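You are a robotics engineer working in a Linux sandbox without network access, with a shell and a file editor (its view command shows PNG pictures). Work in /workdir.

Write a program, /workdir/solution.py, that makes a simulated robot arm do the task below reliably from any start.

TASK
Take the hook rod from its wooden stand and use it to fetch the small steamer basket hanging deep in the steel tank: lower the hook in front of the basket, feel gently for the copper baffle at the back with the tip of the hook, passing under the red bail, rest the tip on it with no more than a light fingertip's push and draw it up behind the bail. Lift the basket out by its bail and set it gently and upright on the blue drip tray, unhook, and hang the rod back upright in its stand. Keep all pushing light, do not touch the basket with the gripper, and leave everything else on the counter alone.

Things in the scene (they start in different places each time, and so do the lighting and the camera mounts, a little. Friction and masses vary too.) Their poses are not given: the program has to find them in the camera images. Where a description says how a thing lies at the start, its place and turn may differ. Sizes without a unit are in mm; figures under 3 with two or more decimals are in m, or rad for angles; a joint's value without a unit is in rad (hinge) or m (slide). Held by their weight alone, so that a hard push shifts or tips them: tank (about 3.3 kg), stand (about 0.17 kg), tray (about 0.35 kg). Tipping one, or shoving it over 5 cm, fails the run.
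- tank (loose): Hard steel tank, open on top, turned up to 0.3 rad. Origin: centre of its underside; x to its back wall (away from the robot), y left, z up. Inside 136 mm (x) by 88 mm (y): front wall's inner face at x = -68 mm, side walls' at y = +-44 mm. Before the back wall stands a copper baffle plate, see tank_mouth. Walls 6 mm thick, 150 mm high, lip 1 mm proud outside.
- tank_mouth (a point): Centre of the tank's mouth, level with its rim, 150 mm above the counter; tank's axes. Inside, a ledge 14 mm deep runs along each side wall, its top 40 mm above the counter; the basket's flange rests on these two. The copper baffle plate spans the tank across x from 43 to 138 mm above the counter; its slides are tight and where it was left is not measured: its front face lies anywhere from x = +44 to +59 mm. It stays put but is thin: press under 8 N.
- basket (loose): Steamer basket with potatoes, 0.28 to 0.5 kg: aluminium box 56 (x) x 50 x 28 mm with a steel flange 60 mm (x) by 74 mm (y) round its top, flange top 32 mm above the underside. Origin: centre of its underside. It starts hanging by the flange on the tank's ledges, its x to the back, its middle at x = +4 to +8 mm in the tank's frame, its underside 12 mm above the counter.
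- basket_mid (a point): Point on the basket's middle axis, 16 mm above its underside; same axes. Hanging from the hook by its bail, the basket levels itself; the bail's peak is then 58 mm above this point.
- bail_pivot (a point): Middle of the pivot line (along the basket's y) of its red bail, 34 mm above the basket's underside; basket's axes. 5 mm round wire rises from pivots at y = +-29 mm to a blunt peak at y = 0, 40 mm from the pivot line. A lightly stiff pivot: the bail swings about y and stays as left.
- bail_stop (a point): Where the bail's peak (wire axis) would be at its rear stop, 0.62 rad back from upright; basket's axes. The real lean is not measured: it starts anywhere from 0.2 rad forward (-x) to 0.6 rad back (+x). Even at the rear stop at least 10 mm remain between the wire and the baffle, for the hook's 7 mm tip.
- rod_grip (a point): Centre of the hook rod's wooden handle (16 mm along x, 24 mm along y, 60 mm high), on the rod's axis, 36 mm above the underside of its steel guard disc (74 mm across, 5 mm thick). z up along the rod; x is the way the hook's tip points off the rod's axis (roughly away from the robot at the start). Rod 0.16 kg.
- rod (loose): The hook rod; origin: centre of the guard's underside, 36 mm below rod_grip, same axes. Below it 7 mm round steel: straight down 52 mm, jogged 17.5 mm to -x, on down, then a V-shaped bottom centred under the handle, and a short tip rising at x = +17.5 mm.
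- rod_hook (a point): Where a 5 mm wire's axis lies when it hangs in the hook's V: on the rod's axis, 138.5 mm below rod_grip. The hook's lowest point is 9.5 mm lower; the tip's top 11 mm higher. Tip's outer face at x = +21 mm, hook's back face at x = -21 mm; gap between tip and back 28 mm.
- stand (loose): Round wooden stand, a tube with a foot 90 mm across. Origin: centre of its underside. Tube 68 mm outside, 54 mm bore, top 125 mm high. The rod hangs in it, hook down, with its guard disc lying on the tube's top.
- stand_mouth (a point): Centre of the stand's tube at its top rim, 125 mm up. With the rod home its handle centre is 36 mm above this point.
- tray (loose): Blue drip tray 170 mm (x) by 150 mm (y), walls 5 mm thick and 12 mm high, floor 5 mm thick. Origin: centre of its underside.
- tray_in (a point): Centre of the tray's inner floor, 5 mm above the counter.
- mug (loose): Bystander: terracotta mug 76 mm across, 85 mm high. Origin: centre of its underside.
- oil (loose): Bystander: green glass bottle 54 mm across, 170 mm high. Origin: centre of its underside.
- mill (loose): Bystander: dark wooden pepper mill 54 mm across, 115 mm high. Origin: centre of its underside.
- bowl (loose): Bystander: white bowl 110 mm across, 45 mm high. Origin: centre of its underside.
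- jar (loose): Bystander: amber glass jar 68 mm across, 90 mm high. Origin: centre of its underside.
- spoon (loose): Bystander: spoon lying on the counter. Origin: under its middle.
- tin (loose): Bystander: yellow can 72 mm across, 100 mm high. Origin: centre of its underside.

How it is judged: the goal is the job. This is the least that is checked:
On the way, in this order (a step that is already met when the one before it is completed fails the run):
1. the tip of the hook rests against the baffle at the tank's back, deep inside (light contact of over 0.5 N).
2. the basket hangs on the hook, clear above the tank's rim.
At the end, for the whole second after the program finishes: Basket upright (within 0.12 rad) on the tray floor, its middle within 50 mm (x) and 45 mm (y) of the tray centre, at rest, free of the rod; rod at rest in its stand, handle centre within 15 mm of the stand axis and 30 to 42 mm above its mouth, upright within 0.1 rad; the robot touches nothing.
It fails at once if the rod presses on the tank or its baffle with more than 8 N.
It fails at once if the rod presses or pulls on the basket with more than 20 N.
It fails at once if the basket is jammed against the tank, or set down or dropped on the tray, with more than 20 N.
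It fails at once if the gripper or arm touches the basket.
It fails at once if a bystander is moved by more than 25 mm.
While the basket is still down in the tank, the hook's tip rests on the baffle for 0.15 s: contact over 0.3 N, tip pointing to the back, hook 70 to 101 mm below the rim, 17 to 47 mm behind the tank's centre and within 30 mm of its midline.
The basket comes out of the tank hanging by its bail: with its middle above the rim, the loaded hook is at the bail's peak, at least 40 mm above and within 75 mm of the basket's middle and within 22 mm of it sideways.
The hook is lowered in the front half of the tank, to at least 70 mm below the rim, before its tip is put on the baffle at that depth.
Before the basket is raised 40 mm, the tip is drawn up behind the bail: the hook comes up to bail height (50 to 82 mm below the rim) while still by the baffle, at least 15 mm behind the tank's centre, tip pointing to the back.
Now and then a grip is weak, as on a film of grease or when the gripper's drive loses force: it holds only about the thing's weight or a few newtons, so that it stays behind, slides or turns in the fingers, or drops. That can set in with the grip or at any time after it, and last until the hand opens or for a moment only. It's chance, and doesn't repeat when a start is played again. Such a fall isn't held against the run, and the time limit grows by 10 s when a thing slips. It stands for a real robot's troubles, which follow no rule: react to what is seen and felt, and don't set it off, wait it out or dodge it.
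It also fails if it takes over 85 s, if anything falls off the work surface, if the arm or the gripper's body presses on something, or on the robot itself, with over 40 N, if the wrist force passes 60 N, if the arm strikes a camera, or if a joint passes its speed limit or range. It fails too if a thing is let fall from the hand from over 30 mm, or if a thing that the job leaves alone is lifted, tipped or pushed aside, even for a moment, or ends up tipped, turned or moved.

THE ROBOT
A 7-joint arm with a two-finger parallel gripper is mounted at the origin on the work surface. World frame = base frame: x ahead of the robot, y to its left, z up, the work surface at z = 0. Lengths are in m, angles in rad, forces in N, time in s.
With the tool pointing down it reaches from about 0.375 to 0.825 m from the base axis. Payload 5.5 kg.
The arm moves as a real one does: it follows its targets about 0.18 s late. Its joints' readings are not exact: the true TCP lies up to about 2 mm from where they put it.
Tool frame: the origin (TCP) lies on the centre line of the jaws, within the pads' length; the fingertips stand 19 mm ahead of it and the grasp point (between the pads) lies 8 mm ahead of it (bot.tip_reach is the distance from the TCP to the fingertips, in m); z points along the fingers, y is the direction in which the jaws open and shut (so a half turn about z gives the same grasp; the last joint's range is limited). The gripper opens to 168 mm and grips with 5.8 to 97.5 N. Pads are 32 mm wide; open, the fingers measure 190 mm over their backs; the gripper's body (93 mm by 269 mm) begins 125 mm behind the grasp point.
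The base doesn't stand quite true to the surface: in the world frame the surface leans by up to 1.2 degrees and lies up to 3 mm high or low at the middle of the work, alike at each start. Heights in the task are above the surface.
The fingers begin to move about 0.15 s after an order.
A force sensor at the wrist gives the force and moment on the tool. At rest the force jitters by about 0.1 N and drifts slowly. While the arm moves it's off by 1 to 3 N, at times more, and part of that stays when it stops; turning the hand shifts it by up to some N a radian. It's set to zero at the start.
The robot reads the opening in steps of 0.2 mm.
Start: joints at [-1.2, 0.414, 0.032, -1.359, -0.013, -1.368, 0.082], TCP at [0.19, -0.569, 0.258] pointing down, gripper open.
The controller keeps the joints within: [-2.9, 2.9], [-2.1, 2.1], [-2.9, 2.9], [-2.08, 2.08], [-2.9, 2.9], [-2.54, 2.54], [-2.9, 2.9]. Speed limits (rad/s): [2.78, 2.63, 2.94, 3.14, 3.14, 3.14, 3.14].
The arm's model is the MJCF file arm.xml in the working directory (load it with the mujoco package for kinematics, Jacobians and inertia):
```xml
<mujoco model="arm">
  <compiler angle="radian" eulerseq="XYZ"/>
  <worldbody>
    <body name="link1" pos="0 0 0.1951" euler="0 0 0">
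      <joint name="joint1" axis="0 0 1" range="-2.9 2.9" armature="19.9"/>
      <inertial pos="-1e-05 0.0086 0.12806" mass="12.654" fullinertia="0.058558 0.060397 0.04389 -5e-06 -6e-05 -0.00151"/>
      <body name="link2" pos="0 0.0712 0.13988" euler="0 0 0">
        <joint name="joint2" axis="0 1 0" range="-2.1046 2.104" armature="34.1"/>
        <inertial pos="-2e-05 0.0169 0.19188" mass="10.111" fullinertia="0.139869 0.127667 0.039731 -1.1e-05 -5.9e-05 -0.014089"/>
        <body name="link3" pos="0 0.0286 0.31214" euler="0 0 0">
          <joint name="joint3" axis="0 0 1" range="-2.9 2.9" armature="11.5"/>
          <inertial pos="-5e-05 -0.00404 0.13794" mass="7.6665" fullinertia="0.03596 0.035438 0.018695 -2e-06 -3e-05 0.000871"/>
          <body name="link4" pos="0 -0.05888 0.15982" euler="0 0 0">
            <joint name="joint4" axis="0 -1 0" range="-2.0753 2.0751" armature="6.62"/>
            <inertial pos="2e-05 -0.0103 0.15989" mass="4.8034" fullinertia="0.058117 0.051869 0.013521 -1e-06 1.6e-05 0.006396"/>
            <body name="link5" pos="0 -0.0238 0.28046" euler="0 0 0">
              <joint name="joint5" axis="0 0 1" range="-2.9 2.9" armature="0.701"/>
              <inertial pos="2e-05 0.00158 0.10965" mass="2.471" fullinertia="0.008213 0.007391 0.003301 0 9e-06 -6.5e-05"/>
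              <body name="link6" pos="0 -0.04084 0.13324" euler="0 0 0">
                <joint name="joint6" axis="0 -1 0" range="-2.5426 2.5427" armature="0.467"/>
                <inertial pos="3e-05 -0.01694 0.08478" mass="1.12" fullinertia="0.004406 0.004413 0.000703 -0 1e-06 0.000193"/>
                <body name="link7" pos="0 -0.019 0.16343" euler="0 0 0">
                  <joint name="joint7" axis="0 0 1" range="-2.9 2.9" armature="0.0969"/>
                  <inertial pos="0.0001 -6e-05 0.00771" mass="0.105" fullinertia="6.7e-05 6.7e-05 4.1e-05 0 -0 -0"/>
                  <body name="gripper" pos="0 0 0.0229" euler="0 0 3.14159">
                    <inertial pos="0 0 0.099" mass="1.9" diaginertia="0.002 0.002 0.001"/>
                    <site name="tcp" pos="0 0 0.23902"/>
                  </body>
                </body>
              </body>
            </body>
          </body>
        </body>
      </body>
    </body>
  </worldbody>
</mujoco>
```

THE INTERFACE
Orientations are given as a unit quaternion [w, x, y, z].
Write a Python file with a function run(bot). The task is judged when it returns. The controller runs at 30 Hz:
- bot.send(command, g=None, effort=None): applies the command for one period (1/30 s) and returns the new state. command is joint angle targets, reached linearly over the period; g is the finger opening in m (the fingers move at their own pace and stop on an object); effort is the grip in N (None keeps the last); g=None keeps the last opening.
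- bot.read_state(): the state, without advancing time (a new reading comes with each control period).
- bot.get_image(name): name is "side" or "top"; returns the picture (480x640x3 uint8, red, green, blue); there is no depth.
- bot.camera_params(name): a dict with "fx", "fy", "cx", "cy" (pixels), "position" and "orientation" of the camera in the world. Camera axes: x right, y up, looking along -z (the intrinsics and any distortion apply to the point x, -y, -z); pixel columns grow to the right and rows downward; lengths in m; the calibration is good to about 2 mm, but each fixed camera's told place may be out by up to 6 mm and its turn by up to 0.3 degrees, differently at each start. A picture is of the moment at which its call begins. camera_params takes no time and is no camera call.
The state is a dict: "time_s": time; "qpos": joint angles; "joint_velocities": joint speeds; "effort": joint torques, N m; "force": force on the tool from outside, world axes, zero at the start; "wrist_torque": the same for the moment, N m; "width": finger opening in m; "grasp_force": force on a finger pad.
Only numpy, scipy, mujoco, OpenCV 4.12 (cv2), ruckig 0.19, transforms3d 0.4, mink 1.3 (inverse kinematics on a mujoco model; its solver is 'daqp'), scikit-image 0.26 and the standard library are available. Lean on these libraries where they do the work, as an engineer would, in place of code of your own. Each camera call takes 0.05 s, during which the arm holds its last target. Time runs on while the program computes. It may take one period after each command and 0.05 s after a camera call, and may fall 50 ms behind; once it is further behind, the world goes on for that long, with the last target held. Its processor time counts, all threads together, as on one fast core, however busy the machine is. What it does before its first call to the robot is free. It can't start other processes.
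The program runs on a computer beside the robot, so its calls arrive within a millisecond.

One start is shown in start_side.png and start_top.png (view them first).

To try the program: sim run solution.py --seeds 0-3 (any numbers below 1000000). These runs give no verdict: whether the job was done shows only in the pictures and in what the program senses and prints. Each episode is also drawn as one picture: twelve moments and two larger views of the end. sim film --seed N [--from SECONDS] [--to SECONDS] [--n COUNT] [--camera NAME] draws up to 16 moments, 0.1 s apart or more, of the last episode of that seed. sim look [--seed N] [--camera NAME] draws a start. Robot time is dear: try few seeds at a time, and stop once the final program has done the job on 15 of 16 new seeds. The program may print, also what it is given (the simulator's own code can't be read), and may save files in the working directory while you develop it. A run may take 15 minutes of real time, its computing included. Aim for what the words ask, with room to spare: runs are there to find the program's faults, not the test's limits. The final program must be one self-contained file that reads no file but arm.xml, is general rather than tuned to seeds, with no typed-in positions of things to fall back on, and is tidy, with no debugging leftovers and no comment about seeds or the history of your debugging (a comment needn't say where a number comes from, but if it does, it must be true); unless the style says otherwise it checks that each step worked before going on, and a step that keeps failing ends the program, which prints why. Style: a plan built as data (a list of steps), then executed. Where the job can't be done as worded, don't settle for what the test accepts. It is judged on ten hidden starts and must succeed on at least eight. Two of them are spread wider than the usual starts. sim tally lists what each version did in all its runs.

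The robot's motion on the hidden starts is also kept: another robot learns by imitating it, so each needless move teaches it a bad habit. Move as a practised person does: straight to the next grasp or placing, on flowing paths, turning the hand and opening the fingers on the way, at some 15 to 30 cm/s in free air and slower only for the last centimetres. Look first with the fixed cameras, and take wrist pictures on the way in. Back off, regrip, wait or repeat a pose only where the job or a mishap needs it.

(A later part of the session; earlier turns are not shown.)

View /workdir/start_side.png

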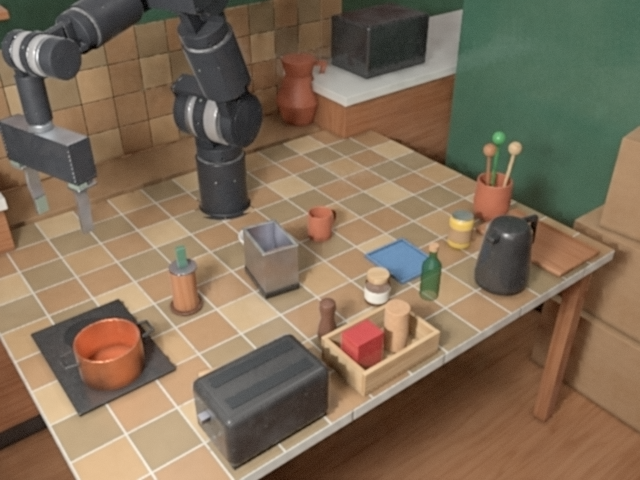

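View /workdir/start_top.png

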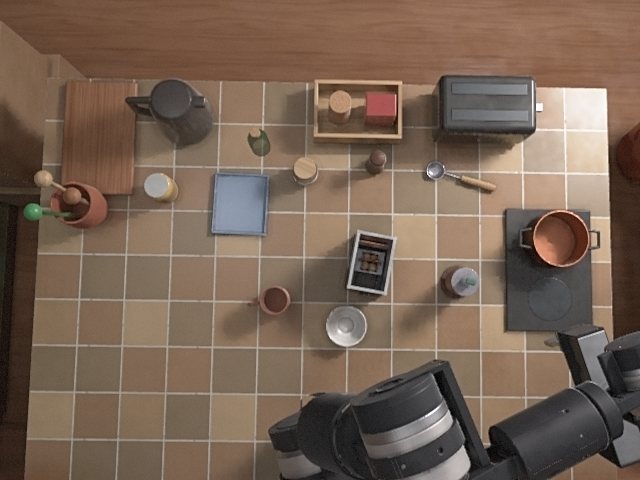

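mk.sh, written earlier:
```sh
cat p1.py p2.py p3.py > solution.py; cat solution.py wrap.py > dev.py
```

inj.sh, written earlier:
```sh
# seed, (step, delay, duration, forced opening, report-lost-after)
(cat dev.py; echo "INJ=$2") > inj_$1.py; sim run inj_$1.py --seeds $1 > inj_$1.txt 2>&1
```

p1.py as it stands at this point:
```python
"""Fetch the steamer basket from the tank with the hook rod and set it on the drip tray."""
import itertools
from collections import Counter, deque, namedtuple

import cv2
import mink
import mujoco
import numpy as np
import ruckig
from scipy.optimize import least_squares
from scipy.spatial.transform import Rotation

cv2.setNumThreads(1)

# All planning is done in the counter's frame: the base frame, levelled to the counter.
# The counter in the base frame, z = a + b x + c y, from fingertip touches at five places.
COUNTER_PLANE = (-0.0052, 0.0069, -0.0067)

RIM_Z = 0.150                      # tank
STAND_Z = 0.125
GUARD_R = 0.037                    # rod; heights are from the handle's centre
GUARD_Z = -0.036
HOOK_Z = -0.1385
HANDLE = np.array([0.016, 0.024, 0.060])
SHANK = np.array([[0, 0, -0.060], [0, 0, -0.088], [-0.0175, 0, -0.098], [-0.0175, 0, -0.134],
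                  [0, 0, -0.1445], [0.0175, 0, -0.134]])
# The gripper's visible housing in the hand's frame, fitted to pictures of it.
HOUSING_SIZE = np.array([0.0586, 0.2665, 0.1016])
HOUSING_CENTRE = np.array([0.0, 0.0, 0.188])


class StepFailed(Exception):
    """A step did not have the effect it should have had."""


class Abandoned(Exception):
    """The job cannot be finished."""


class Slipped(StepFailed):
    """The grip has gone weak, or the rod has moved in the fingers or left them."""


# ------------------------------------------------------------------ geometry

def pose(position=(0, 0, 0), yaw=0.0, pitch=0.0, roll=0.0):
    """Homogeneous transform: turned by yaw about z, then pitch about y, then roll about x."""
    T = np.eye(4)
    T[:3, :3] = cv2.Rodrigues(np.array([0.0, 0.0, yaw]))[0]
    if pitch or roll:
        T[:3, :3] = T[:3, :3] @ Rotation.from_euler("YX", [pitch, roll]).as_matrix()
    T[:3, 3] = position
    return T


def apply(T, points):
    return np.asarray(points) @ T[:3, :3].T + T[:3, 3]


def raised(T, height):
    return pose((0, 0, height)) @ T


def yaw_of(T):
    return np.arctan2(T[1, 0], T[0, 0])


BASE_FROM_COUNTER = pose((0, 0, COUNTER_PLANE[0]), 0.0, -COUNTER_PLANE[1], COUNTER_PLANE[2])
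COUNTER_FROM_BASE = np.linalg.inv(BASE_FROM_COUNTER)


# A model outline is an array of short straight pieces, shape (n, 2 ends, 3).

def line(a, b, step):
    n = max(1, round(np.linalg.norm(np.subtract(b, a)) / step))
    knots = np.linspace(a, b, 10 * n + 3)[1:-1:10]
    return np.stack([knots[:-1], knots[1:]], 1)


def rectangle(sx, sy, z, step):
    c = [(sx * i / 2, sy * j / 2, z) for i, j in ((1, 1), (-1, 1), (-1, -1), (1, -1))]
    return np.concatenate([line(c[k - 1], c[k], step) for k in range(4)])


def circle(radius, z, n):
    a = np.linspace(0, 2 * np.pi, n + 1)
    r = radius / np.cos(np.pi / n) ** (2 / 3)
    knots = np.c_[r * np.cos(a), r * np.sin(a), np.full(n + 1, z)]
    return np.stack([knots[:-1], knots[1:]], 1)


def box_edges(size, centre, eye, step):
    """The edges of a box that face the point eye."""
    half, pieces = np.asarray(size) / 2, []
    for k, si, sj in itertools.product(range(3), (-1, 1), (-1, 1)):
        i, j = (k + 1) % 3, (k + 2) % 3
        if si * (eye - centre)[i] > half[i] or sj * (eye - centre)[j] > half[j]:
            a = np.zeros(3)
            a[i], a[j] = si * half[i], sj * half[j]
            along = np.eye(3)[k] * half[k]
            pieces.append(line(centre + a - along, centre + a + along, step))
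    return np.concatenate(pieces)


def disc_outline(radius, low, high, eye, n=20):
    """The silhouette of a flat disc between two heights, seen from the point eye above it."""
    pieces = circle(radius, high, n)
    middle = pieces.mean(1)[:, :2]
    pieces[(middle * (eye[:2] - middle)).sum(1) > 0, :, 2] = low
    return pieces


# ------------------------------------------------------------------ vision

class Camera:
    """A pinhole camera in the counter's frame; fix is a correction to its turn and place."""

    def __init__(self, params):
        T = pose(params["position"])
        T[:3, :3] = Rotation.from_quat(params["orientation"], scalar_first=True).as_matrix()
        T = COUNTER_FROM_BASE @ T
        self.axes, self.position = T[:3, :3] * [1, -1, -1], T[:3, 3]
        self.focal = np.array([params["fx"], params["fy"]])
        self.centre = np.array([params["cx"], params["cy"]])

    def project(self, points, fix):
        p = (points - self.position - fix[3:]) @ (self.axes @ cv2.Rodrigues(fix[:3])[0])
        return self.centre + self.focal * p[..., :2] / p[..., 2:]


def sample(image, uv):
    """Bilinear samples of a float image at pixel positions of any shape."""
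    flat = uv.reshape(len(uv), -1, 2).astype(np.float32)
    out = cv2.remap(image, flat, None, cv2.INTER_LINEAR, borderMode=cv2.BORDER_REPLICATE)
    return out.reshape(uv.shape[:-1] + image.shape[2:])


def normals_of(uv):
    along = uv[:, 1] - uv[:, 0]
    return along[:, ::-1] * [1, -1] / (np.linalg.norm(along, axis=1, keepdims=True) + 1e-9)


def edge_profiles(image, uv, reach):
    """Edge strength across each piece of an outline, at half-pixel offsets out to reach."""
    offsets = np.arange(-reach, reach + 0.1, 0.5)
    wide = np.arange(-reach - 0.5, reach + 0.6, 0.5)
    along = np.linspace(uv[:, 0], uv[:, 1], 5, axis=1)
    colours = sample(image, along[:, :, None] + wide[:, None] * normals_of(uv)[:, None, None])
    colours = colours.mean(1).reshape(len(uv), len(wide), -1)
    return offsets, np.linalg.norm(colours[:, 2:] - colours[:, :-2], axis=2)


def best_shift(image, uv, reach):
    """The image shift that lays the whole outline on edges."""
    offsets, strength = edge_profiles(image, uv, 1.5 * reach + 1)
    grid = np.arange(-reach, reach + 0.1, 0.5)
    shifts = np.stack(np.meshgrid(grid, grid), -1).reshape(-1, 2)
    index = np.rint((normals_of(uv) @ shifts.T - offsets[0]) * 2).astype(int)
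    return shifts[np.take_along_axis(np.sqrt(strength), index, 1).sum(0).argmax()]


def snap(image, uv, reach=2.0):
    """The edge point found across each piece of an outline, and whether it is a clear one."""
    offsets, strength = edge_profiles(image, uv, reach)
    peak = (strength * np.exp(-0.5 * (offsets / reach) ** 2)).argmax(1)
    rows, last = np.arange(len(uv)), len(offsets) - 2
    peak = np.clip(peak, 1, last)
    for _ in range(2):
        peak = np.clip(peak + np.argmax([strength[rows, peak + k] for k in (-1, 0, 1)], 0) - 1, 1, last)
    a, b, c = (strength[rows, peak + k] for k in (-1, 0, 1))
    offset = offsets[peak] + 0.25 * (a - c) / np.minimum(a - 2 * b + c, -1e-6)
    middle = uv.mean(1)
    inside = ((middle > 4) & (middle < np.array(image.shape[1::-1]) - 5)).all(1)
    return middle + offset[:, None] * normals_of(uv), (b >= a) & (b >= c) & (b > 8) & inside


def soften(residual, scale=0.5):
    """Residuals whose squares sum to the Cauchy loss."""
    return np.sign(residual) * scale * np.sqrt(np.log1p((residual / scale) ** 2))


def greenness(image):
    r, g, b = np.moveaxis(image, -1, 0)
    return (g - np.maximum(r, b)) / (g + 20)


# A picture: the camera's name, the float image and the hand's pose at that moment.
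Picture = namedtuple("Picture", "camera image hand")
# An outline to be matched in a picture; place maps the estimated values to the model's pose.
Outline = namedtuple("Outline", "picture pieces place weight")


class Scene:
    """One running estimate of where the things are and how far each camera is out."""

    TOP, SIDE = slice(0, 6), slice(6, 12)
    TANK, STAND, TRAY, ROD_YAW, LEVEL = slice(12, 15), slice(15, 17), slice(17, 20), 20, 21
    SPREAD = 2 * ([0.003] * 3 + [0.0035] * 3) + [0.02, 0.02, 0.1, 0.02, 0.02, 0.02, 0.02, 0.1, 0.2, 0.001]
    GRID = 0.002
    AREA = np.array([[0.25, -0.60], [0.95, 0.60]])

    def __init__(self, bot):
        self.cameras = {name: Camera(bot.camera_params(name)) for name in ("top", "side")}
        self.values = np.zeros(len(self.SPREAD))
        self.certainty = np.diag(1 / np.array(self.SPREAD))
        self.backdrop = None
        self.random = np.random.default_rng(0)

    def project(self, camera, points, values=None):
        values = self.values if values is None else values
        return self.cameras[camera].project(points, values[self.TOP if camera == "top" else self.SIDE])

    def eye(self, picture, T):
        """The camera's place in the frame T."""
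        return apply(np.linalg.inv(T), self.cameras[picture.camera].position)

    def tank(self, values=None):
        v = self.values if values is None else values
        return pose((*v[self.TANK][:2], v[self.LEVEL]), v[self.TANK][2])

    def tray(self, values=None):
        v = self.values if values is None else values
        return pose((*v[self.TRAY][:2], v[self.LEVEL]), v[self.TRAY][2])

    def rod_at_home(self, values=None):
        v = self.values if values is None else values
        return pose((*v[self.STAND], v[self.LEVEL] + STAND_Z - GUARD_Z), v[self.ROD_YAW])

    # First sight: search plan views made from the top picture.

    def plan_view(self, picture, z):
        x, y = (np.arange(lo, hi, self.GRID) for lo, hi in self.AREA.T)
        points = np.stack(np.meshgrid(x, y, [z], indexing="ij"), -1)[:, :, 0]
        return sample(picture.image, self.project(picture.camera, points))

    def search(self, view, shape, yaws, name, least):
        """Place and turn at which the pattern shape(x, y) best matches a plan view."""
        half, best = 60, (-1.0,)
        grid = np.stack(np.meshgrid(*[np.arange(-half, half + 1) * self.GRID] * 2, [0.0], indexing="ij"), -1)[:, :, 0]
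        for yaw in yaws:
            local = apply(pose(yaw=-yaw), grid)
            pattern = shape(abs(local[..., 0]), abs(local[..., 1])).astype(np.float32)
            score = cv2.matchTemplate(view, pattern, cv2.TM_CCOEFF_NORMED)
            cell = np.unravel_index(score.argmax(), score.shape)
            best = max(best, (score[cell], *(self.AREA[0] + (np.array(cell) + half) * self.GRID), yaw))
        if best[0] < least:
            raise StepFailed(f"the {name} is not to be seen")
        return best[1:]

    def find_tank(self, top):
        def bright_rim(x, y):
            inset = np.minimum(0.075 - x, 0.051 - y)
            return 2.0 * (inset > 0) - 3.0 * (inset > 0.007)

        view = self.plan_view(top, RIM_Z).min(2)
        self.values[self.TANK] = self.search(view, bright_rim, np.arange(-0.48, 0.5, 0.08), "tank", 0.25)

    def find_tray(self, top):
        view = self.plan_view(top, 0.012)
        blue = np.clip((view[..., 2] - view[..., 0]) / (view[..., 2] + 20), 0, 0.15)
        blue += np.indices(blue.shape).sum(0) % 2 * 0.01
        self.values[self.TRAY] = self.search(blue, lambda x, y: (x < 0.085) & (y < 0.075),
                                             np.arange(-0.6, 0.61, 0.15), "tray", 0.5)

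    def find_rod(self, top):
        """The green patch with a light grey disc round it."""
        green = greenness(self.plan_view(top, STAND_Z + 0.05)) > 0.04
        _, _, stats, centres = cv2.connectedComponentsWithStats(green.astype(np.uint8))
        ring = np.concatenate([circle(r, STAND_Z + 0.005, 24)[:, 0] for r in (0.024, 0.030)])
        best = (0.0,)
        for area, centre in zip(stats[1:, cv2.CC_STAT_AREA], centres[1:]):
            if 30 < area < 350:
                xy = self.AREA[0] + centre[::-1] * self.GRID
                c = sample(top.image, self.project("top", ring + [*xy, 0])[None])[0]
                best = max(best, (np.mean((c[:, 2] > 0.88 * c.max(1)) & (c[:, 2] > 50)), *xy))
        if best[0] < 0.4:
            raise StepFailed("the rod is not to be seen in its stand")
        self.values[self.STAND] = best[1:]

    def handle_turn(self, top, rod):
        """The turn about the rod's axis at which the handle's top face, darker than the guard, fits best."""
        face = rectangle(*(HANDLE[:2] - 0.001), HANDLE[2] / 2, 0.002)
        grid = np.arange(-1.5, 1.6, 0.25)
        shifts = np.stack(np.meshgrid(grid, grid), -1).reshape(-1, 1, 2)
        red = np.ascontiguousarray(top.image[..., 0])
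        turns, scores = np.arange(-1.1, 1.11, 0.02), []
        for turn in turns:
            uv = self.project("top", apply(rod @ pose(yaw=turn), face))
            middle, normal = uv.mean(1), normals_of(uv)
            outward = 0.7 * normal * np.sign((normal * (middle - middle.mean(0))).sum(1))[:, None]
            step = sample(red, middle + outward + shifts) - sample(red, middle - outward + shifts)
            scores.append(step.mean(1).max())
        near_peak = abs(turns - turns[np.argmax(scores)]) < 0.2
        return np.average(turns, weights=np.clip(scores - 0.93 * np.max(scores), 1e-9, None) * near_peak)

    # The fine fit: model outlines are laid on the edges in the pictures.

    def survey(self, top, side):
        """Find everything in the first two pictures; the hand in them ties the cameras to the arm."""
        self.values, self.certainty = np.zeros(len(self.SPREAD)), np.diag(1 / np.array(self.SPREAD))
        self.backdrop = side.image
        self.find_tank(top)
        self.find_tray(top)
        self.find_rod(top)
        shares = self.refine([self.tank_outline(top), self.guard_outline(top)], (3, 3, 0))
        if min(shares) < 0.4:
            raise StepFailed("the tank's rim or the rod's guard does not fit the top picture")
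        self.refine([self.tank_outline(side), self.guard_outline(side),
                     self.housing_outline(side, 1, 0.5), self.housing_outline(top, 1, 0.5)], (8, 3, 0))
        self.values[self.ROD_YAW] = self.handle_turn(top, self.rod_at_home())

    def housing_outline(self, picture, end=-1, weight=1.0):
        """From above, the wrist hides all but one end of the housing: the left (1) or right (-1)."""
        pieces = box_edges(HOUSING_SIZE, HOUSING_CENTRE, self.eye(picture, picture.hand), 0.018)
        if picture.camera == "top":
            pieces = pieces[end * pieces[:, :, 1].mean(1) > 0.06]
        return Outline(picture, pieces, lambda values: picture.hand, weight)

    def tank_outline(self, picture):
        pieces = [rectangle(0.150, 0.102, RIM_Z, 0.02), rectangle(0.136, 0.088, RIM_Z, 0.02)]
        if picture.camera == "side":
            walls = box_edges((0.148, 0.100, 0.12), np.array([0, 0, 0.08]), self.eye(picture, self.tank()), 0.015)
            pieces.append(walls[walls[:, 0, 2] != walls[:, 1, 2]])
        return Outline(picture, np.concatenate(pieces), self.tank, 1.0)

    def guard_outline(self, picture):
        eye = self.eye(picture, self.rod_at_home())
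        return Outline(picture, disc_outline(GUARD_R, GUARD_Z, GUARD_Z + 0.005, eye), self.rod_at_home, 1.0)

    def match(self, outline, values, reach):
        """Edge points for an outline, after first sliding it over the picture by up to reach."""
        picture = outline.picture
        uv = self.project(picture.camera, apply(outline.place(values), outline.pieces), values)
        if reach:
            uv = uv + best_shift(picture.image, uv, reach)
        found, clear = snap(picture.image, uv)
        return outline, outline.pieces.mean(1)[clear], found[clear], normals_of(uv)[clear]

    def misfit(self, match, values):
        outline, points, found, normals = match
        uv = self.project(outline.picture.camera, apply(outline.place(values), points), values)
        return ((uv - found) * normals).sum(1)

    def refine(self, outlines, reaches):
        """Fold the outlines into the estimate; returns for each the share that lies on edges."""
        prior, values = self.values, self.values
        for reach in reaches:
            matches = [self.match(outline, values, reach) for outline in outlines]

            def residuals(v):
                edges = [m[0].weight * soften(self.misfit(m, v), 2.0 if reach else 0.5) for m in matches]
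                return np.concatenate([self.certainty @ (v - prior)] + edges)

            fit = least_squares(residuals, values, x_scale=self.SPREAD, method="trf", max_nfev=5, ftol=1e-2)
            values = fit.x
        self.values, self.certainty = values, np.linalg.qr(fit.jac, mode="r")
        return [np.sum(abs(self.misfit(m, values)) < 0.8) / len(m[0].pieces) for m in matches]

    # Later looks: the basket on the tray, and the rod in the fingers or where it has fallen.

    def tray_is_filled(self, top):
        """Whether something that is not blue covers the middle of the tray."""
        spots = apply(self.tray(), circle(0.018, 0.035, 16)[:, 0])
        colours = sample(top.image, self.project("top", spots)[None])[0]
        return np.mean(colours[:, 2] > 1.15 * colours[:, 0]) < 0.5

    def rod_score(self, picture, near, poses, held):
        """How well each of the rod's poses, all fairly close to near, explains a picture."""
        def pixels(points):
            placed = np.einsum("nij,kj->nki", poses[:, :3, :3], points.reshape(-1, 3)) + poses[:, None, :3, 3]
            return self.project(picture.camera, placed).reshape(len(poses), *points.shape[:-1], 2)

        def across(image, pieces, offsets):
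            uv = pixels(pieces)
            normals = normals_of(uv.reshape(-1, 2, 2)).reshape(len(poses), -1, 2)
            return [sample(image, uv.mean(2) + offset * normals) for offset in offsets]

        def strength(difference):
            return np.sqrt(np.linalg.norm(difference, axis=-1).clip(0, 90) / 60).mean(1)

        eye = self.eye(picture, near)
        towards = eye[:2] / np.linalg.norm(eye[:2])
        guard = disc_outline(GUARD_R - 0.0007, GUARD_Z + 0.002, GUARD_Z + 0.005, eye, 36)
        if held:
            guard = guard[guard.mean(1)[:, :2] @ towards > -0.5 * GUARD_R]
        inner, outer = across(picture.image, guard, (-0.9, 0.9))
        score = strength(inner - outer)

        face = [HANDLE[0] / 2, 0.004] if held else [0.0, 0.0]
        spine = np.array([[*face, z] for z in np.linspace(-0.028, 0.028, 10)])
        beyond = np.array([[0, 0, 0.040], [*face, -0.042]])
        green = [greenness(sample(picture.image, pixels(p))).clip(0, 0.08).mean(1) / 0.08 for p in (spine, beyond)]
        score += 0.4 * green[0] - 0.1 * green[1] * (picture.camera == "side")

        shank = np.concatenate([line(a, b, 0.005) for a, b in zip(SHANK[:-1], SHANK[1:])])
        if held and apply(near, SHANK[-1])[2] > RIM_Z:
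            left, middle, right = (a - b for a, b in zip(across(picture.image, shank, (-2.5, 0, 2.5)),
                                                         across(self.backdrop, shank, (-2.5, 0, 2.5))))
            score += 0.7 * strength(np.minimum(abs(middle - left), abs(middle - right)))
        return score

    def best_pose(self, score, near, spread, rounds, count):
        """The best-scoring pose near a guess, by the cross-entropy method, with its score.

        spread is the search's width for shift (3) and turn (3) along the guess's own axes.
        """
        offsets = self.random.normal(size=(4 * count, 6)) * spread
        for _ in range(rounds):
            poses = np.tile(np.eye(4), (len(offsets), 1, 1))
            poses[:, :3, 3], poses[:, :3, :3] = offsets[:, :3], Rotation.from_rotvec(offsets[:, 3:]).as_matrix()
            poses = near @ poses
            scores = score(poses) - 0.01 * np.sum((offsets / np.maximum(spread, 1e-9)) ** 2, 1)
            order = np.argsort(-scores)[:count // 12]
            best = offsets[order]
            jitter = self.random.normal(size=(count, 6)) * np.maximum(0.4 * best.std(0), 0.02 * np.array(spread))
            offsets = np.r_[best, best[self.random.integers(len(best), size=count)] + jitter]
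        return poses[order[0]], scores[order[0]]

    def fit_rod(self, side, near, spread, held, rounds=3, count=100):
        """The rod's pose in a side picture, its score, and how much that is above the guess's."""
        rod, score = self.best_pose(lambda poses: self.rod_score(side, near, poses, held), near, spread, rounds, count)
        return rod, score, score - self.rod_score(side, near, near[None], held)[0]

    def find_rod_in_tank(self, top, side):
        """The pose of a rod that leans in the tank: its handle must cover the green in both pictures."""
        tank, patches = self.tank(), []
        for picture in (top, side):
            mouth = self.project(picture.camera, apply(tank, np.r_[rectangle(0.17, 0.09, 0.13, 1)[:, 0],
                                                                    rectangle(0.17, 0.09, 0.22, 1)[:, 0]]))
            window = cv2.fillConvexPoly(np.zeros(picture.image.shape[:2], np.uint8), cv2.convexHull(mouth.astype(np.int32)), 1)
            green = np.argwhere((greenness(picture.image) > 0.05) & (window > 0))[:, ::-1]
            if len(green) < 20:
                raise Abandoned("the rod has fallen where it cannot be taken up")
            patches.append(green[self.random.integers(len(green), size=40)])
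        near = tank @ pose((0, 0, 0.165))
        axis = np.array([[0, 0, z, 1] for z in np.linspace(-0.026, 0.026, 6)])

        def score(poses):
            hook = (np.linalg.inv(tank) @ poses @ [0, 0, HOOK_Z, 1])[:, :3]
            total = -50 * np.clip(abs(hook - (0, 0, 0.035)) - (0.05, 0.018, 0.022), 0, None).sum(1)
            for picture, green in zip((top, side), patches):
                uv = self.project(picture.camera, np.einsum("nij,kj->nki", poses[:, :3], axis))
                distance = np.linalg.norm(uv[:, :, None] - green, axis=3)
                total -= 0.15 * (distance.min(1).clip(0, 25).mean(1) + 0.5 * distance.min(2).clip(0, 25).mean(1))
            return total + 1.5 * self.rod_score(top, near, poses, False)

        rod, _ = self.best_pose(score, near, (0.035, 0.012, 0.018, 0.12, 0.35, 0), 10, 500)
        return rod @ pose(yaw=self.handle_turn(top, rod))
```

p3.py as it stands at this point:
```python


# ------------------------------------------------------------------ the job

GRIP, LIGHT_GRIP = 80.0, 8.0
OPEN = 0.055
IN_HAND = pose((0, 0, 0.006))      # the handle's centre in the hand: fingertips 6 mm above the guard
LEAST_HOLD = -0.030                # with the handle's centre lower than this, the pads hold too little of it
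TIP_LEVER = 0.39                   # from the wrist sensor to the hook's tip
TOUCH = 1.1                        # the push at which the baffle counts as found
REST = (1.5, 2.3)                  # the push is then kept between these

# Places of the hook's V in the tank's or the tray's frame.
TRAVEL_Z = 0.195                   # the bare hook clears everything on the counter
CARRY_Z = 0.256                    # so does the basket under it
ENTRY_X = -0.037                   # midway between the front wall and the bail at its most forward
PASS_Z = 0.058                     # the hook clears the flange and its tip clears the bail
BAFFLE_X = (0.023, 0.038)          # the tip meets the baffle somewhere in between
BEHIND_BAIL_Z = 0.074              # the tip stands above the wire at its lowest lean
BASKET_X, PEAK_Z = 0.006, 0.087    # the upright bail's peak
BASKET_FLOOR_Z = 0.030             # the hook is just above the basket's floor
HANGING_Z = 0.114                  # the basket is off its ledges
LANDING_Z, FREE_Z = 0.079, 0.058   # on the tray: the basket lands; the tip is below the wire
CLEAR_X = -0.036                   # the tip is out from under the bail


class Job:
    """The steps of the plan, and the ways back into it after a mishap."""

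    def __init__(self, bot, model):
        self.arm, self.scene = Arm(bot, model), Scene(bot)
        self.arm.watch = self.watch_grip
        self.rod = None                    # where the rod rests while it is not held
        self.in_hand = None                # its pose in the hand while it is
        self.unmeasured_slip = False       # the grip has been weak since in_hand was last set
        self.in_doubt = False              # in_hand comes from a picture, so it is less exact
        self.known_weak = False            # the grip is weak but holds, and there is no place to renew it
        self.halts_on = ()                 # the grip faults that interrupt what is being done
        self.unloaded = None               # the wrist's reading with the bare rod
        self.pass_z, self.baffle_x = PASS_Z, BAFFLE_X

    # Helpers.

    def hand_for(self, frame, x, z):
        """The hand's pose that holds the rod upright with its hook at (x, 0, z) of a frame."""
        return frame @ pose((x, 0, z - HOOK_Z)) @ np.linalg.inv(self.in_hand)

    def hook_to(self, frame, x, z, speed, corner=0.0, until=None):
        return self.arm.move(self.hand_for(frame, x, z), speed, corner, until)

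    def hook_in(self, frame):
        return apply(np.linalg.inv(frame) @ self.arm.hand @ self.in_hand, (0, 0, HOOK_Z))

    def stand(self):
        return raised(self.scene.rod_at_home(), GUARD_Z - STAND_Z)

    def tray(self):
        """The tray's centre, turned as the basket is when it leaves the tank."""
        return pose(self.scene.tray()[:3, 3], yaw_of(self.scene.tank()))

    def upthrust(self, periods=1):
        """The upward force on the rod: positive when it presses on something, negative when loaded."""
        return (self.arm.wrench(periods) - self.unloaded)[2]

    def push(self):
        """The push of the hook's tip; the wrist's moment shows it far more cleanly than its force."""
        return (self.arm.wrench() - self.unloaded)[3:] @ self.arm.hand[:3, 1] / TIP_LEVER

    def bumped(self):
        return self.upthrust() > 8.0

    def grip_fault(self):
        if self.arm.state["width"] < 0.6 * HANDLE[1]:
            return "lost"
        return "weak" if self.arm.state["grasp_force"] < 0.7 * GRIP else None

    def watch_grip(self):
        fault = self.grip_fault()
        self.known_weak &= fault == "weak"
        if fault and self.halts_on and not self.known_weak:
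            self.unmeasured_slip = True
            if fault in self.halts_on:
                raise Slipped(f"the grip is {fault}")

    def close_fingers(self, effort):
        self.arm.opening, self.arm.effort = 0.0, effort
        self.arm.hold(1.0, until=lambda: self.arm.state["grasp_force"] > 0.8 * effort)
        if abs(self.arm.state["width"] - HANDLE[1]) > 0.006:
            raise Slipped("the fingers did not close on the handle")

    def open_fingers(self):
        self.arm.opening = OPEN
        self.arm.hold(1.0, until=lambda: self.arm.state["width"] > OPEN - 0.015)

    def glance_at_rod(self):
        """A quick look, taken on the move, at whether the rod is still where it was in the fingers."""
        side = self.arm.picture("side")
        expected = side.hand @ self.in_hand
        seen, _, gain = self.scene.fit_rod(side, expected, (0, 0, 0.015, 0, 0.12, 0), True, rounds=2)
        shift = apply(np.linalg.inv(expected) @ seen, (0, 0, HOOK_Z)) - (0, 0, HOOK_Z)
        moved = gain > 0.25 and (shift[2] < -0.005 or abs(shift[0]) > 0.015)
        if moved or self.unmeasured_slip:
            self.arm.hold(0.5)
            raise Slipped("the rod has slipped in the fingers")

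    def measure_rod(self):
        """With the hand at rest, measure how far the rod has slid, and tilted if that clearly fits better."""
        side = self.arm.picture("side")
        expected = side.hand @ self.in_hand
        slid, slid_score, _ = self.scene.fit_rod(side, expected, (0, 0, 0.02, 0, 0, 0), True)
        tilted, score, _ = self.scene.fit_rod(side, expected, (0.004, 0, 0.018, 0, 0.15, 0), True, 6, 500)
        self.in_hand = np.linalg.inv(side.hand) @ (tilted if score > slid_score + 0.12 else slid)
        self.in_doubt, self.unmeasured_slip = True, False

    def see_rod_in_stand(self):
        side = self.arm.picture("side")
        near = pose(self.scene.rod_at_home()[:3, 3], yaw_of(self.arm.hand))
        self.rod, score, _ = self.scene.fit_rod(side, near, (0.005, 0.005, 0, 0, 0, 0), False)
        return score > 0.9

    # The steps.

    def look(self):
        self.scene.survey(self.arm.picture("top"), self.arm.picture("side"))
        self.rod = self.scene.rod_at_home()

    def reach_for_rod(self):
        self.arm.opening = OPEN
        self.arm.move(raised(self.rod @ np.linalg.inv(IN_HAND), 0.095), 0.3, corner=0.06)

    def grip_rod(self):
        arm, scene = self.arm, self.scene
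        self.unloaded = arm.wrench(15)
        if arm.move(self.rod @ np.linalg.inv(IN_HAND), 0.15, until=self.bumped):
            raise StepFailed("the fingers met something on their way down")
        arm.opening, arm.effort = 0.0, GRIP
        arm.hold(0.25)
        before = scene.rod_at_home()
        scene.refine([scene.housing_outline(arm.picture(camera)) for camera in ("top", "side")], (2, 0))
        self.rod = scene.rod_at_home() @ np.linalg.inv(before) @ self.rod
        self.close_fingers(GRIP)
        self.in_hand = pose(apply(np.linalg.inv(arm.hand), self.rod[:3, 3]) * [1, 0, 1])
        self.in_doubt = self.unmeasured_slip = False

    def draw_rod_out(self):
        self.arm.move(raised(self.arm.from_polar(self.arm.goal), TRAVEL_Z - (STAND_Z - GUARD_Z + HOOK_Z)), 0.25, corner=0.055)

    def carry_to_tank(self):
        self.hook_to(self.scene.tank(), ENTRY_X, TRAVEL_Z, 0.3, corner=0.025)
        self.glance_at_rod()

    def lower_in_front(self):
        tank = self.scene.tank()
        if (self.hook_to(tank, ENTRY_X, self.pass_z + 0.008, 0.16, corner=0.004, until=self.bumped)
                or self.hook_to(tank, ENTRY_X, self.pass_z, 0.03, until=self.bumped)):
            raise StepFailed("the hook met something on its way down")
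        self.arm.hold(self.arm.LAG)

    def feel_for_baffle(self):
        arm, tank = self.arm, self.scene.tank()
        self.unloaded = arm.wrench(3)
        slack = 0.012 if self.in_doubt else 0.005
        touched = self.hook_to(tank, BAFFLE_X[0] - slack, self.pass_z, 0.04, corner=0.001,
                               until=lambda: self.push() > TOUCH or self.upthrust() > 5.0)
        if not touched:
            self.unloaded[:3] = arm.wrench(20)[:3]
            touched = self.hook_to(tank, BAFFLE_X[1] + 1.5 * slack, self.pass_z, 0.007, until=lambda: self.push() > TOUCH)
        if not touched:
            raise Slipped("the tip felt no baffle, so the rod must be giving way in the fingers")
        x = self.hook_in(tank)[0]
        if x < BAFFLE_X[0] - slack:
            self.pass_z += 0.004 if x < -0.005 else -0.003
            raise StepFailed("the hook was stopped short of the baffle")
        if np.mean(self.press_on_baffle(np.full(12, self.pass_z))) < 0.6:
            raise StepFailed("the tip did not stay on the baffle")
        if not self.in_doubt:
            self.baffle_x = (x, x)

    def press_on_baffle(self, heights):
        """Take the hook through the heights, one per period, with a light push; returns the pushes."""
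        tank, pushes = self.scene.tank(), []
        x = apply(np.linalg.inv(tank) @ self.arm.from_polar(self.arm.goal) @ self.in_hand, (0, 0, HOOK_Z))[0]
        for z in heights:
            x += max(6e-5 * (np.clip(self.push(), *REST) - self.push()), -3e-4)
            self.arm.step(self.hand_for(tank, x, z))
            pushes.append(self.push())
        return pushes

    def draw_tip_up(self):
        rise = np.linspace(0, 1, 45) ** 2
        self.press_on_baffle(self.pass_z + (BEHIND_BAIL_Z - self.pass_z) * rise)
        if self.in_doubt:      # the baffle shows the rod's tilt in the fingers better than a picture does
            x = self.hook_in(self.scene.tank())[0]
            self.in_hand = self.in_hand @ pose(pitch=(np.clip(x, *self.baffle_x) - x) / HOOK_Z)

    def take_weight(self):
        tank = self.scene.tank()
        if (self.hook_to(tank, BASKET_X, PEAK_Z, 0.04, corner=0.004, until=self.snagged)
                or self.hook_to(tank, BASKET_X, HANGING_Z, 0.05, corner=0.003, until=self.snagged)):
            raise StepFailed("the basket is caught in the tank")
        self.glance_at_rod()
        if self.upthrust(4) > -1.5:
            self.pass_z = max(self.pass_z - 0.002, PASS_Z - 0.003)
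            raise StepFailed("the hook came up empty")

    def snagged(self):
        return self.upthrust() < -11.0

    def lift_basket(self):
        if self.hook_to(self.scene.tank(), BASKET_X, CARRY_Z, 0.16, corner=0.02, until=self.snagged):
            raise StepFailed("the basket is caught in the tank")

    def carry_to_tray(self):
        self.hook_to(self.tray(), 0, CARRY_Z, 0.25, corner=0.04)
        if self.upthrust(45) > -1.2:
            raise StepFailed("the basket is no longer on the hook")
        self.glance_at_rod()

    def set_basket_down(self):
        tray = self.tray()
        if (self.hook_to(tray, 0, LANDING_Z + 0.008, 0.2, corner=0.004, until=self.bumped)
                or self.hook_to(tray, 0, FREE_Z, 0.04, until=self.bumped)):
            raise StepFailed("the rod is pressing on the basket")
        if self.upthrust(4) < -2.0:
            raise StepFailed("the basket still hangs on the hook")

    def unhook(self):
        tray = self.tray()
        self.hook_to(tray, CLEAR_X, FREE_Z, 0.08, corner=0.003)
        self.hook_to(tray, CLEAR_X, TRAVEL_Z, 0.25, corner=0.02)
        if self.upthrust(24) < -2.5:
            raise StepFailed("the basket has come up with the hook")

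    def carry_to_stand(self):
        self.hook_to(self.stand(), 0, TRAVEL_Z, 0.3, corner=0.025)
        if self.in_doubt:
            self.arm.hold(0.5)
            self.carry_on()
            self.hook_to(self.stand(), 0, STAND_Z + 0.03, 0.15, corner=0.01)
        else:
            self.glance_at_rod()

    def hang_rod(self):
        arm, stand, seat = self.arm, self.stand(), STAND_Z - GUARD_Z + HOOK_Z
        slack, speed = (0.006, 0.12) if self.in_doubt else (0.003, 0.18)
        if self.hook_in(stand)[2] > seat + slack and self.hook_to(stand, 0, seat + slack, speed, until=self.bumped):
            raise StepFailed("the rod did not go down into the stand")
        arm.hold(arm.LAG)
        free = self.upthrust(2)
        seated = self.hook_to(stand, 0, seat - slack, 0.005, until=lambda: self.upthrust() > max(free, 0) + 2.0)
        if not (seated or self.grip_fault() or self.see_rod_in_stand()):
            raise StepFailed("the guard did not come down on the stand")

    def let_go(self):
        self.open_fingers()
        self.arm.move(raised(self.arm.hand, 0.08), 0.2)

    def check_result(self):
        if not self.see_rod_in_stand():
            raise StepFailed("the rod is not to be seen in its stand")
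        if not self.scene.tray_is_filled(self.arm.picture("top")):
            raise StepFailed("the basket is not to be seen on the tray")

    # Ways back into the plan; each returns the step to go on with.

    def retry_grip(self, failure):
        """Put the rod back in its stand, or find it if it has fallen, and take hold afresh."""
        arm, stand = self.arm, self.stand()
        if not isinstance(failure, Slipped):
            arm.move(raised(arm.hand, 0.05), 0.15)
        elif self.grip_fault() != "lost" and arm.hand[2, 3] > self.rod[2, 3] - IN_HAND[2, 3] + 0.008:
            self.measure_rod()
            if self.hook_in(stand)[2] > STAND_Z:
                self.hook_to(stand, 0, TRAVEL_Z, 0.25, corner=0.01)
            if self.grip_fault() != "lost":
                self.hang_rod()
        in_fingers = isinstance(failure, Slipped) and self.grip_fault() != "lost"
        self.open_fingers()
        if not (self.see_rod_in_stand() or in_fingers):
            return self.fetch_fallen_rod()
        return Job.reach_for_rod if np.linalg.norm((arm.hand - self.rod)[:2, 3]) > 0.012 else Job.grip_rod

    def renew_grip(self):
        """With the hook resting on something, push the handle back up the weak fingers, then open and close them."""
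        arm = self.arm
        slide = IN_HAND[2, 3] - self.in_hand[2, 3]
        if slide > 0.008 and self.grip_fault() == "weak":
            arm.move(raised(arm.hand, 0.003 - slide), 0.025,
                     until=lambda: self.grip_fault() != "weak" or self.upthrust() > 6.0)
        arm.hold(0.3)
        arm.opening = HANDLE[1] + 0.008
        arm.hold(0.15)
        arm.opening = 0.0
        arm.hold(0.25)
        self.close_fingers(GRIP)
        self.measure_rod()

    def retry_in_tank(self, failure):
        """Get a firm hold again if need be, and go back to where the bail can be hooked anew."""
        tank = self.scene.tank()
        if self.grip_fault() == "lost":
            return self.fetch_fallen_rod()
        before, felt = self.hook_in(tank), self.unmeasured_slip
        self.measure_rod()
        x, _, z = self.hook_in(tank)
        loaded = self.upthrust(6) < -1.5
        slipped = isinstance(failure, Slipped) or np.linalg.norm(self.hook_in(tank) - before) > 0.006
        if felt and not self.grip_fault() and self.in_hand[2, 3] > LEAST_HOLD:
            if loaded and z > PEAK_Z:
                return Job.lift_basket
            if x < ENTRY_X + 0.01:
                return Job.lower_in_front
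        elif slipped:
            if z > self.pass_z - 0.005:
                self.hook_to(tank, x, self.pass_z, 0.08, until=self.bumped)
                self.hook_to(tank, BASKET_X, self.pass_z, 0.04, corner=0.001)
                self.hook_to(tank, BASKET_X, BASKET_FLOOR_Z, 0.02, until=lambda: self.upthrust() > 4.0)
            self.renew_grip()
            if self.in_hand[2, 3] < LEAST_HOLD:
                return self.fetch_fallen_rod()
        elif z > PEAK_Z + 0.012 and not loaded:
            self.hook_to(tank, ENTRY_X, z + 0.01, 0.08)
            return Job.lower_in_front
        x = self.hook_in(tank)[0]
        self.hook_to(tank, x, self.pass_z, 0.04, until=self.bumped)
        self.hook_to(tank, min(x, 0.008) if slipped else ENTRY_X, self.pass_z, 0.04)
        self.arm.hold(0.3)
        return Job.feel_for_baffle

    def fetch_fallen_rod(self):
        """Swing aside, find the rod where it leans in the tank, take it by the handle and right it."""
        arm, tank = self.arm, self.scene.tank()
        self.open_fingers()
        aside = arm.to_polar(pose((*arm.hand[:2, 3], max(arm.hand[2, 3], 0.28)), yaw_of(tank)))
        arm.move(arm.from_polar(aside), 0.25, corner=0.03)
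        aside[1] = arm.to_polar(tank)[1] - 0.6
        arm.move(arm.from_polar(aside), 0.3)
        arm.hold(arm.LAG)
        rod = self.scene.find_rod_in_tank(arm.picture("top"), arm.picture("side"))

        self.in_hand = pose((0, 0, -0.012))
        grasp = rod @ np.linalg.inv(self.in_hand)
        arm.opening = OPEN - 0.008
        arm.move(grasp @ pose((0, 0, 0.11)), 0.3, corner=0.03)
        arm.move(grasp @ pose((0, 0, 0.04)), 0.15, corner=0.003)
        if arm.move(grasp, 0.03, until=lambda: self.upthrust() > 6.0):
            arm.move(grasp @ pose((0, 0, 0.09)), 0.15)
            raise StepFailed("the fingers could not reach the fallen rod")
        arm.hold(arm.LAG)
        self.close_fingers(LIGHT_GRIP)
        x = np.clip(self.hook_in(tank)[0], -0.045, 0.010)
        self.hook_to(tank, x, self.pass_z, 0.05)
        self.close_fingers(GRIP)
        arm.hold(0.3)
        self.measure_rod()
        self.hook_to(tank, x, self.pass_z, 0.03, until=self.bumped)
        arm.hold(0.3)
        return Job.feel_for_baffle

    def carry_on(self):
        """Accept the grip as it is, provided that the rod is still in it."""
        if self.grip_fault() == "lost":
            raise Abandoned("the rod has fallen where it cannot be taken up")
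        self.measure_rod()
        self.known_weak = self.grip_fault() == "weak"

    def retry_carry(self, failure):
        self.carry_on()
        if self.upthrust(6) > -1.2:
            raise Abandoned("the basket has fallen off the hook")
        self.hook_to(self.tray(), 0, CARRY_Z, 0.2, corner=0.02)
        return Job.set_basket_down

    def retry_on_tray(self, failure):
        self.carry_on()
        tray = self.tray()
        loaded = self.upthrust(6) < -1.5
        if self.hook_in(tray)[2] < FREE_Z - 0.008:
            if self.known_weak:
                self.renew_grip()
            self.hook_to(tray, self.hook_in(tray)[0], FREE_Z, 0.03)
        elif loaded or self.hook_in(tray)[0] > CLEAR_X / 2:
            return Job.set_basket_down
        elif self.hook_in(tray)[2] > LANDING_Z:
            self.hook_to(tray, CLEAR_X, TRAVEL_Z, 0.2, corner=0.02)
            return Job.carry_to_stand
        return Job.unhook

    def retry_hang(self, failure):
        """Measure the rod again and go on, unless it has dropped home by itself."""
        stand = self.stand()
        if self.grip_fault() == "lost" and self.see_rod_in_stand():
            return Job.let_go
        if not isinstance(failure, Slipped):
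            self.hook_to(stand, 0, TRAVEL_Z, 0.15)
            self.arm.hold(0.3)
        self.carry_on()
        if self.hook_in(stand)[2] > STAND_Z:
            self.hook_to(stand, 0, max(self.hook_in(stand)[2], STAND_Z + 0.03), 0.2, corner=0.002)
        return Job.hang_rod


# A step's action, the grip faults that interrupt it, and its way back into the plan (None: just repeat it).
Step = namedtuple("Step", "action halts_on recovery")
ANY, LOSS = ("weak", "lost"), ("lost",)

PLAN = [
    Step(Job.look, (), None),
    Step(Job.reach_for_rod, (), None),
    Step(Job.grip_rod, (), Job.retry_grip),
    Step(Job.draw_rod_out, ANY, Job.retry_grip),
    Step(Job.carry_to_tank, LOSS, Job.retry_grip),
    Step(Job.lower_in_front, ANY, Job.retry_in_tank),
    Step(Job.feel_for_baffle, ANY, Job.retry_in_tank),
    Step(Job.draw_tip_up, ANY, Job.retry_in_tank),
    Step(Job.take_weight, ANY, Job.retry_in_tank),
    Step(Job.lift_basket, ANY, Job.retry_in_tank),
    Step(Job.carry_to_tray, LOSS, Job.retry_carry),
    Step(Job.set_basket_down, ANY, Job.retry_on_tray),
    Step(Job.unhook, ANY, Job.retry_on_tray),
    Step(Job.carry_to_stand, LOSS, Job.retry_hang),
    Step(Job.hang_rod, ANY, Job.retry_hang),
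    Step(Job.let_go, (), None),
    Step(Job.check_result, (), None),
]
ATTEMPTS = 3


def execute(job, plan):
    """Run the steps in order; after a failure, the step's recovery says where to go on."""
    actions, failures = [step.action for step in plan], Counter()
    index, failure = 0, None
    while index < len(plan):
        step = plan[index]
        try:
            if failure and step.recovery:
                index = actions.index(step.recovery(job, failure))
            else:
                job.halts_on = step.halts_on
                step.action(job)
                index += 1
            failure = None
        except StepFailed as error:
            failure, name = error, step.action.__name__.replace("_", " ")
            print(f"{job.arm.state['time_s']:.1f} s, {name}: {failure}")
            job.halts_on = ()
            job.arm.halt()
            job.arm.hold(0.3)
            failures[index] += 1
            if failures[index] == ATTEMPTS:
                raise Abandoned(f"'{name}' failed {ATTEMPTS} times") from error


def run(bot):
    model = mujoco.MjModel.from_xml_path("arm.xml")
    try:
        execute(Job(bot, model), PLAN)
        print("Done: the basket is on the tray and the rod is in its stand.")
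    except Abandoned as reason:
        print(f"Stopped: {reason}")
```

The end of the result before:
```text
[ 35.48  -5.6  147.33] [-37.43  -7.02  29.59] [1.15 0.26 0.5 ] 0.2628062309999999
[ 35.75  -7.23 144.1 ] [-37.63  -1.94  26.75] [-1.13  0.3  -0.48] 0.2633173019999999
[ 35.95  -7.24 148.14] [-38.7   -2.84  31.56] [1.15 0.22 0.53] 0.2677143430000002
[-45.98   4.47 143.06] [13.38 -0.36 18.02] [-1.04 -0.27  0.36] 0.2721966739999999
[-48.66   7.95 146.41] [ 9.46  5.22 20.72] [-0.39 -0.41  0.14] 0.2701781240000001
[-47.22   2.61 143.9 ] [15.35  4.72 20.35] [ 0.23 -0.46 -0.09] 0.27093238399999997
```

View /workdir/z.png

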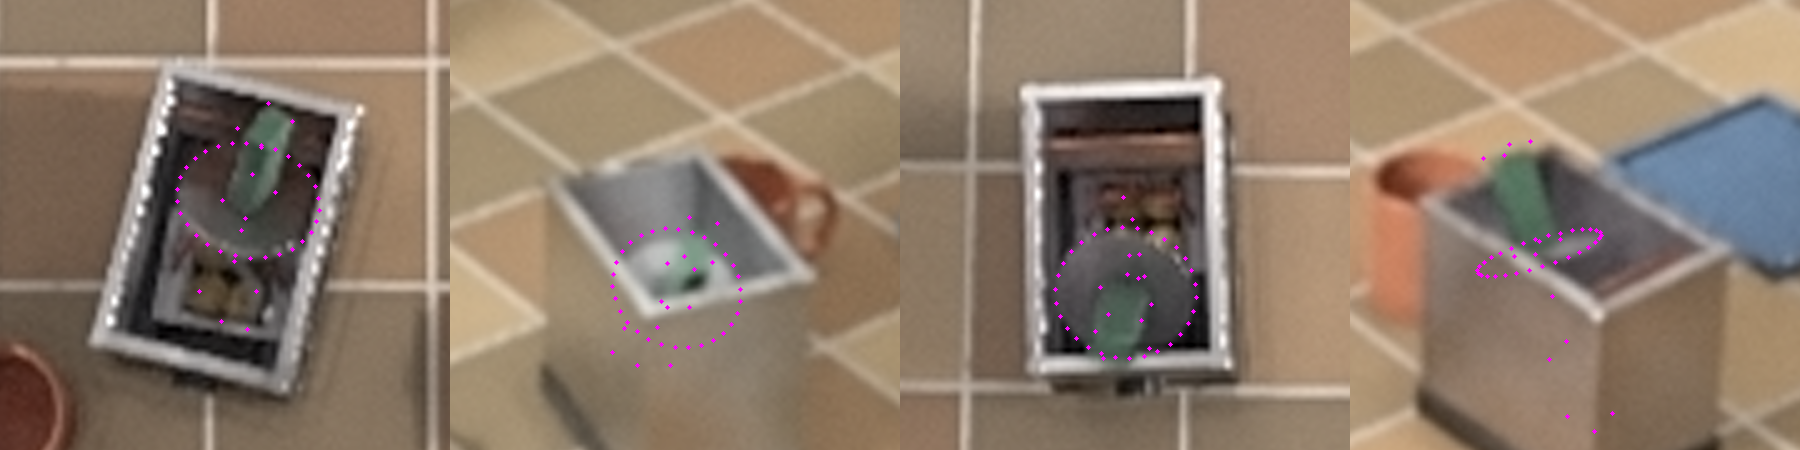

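```bash
cd /workdir; python - <<'E'
s=open('p1.py').read()
s=s.replace('''        rod, _ = self.best_pose(score, near, (0.035, 0.012, 0.018, 0.12, 0.35, 0), 10, 500)
        return rod @ pose(yaw=self.handle_turn(top, rod))
''','''        return self.best_pose(score, near, (0.035, 0.012, 0.018, 0.12, 0.35, 0), 10, 500)[0]
''')
s=s.replace("def handle_turn(self, top, rod):","def find_rod_turn(self, top):").replace("The turn about the rod's axis at which","The turn at which").replace("apply(rod @ pose(yaw=turn), face)","apply(pose(self.rod_at_home()[:3, 3], turn), face)")
s=s.replace("        return np.average(turns, weights=np.clip(scores - 0.93 * np.max(scores), 1e-9, None) * near_peak)","        weights = np.clip(scores - 0.93 * np.max(scores), 1e-9, None) * near_peak\n        self.values[self.ROD_YAW] = np.average(turns, weights=weights)")
s=s.replace("self.values[self.ROD_YAW] = self.handle_turn(top, self.rod_at_home())","self.find_rod_turn(top)")
open('p1.py','w').write(s)
s=open('p3.py').read()
s=s.replace("        self.in_hand = pose((0, 0, -0.012))\n","""        lean = rod[:3, 2] @ tank[:3, 0]
        self.in_hand = pose((0.015 * lean, 0, -0.012))      # keeps the fingers off the wall it leans on
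""")
open('p3.py','w').write(s)
E
sh mk.sh
sh inj.sh 2 "('take_weight',1.0,99,.028,.35)"; sh inj.sh 3 "('lift_basket',0.15,99,.028,.35)"; sh inj.sh 4 "('draw_tip_up',0.3,99,0.,0)";  sh inj.sh 5 "('lower_in_front',0.9,99,.0243,0)"; cat inj_[2345].txt | grep -v drawn
```

```text
seed 2: ran (44.35 s, 0.63 s of it while the program computed)
  peaks (forces smoothed over 0.04 s; joint_speed as a share of its limit): {'wrist_N': 14.07, 'joint_speed': 0.22}
  printed:
    logs/94726.pkl
       5.5 fit held=1 d=[-0.  -0.   2.1] rot=[ 0.    0.02 -0.  ] score 1.79 gain 0.12
       11.3 press x=31.5 [1.4 1.7 1.7] max 1.7
       12.8 press x=31.8 [ 1.7  1.7  1.7  1.8  2.6  1.2 -0.1  0.   0.6  1.3  1.9  2.3] max 2.6
      >12.8 take_weight
    13.9 s, take weight: the grip is weak
       22.5 fit held=1 d=[ 0.   0.  -3.7] rot=[ 0. -0. -0.] score 1.41 gain 0.16
       22.5 fit held=1 d=[-2.1  0.  -4.9] rot=[-0.   -0.07 -0.  ] score 1.42 gain 0.18
      >23.2 feel_for_baffle
       26.7 press x=27.1 [1.5 1.9 1.9] max 1.9
      >26.7 draw_tip_up
       28.2 press x=27.2 [ 1.9  1.9  1.9  2.   2.4  0.9 -0.   0.   0.9  1.5  1.9  2.3] max 2.4
      >28.2 take_weight
       29.4 fit held=1 d=[ 0.  -0.   2.7] rot=[-0.   -0.01 -0.  ] score 1.23 gain 0.08
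       29.4 up(4) -4.2  >29.4 lift_basket
      >30.4 carry_to_tray
       31.8 up(45) -4.2   31.8 fit held=1 d=[0.  0.  3.6] rot=[-0.  0. -0.] score 1.84 gain 0.03
      >31.8 set_basket_down
       33.8 up(4) -0.6  >33.8 unhook
       35.1 up(24) -1.2  >35.1 carry_to_stand
       38.4 fit held=1 d=[-0.  -0.   2.1] rot=[-0.  0. -0.] score 1.85 gain 0.11
       38.6 fit held=1 d=[-2.5 -0.  -0. ] rot=[ 0.   -0.07  0.  ] score 1.90 gain 0.16
      >39.0 hang_rod
      >41.8 let_go
      >43.0 check_result
       43.0 fit held=0 d=[-0.3 -1.1  0. ] rot=[ 0.  0. -0.] score 1.12 gain 0.01
    Done: the basket is on the tray and the rod is in its stand.
1 run
seed 3: stopped at 19.48 s: joint 7 passed its speed limit (19.48 s, 0.38 s of it while the program computed)
  peaks (forces smoothed over 0.04 s; joint_speed as a share of its limit): {'wrist_N': 29.2, 'joint_speed': 1.12}
  printed:
    logs/81132.pkl
    3.4 s, draw rod out: the grip is weak
       4.0 fit held=0 d=[0.9 0.7 0. ] rot=[0. 0. 0.] score 1.14 gain 0.02
       7.1 fit held=1 d=[ 0.  -0.   0.1] rot=[-0.    0.04 -0.  ] score 1.74 gain 0.16
       12.1 press x=26.1 [1.5 1.9 1.9] max 1.9
       13.6 press x=26.3 [ 1.9  1.9  1.9  1.8  2.2  1.3 -0.   0.   0.7  1.4  2.   2.4] max 2.4
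       14.8 fit held=1 d=[-0.  -0.  -0.1] rot=[ 0.    0.08 -0.  ] score 0.90 gain 0.03
       14.8 up(4) -3.7  >14.8 lift_basket
    15.1 s, lift basket: the grip is weak
1 run
seed 4: stopped at 38.18 s: joint 5 passed its speed limit (38.18 s, 0.78 s of it while the program computed)
  peaks (forces smoothed over 0.04 s; joint_speed as a share of its limit): {'wrist_N': 38.68, 'joint_speed': 1.26}
  printed:
    logs/81621.pkl
       5.3 fit held=1 d=[ 0.   0.  -1.1] rot=[-0.    0.02 -0.  ] score 1.44 gain 0.05
       10.0 press x=24.7 [1.6 2.  2.1] max 2.1
      >10.0 draw_tip_up
    10.5 s, draw tip up: the grip is weak
       10.9 fit held=1 d=[  0.   -0.  -26.6] rot=[-0. -0. -0.] score 0.81 gain 0.05
       10.9 fit held=1 d=[ -1.   -0.  -26.9] rot=[-0.   -0.32 -0.  ] score 0.87 gain 0.11
       10.9 up(6) -0.213.5 s, draw tip up: the fingers did not close on the handle
       23.4 fit held=1 d=[ -0.   -0.  -40.7] rot=[ 0. -0. -0.] score 0.73 gain 0.33
       23.5 fit held=1 d=[ -4.9   0.  -41.8] rot=[-0.   -0.34  0.  ] score 0.77 gain 0.37
      >25.3 feel_for_baffle
       27.2 press x=18.7 [1.4 1.5 1.5] max 1.6
      >27.2 draw_tip_up
       28.7 press x=18.8 [1.6 1.6 1.6 1.5 1.3 0.6 0.7 0.6 1.  1.3 1.5 1.6] max 1.6
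      >28.7 take_weight
       29.7 fit held=1 d=[-0.  -0.  42.2] rot=[-0.   -0.01 -0.  ] score 0.77 gain 0.36
       29.7 up(4) 0.129.6 s, take weight: the hook came up empty
       30.0 fit held=1 d=[-0.   0.  41.2] rot=[-0. -0.  0.] score 0.75 gain 0.32
       30.1 fit held=1 d=[-6.7  0.  37.7] rot=[ 0.   -0.04  0.  ] score 0.84 gain 0.41
       30.1 up(6) 0.733.4 s, take weight: the fingers did not close on the handle
1 run
seed 5: stopped at 17.97 s: joint 7 passed its speed limit (17.97 s, 0.44 s of it while the program computed)
  peaks (forces smoothed over 0.04 s; joint_speed as a share of its limit): {'wrist_N': 16.89, 'joint_speed': 1.17}
  printed:
    logs/52510.pkl
       7.5 fit held=1 d=[0.  0.  1.8] rot=[-0.    0.01  0.  ] score 1.60 gain 0.05
      >7.5 lower_in_front
    8.6 s, lower in front: the grip is weak
       8.9 fit held=1 d=[  0.   -0.  -51.1] rot=[-0. -0. -0.] score 0.67 gain 0.24
       9.0 fit held=1 d=[  0.   -0.  -50.3] rot=[ 0.    0.21 -0.  ] score 0.72 gain 0.29
       9.0 up(6) 0.313.0 s, lower in front: the fingers did not close on the handle
1 run
```

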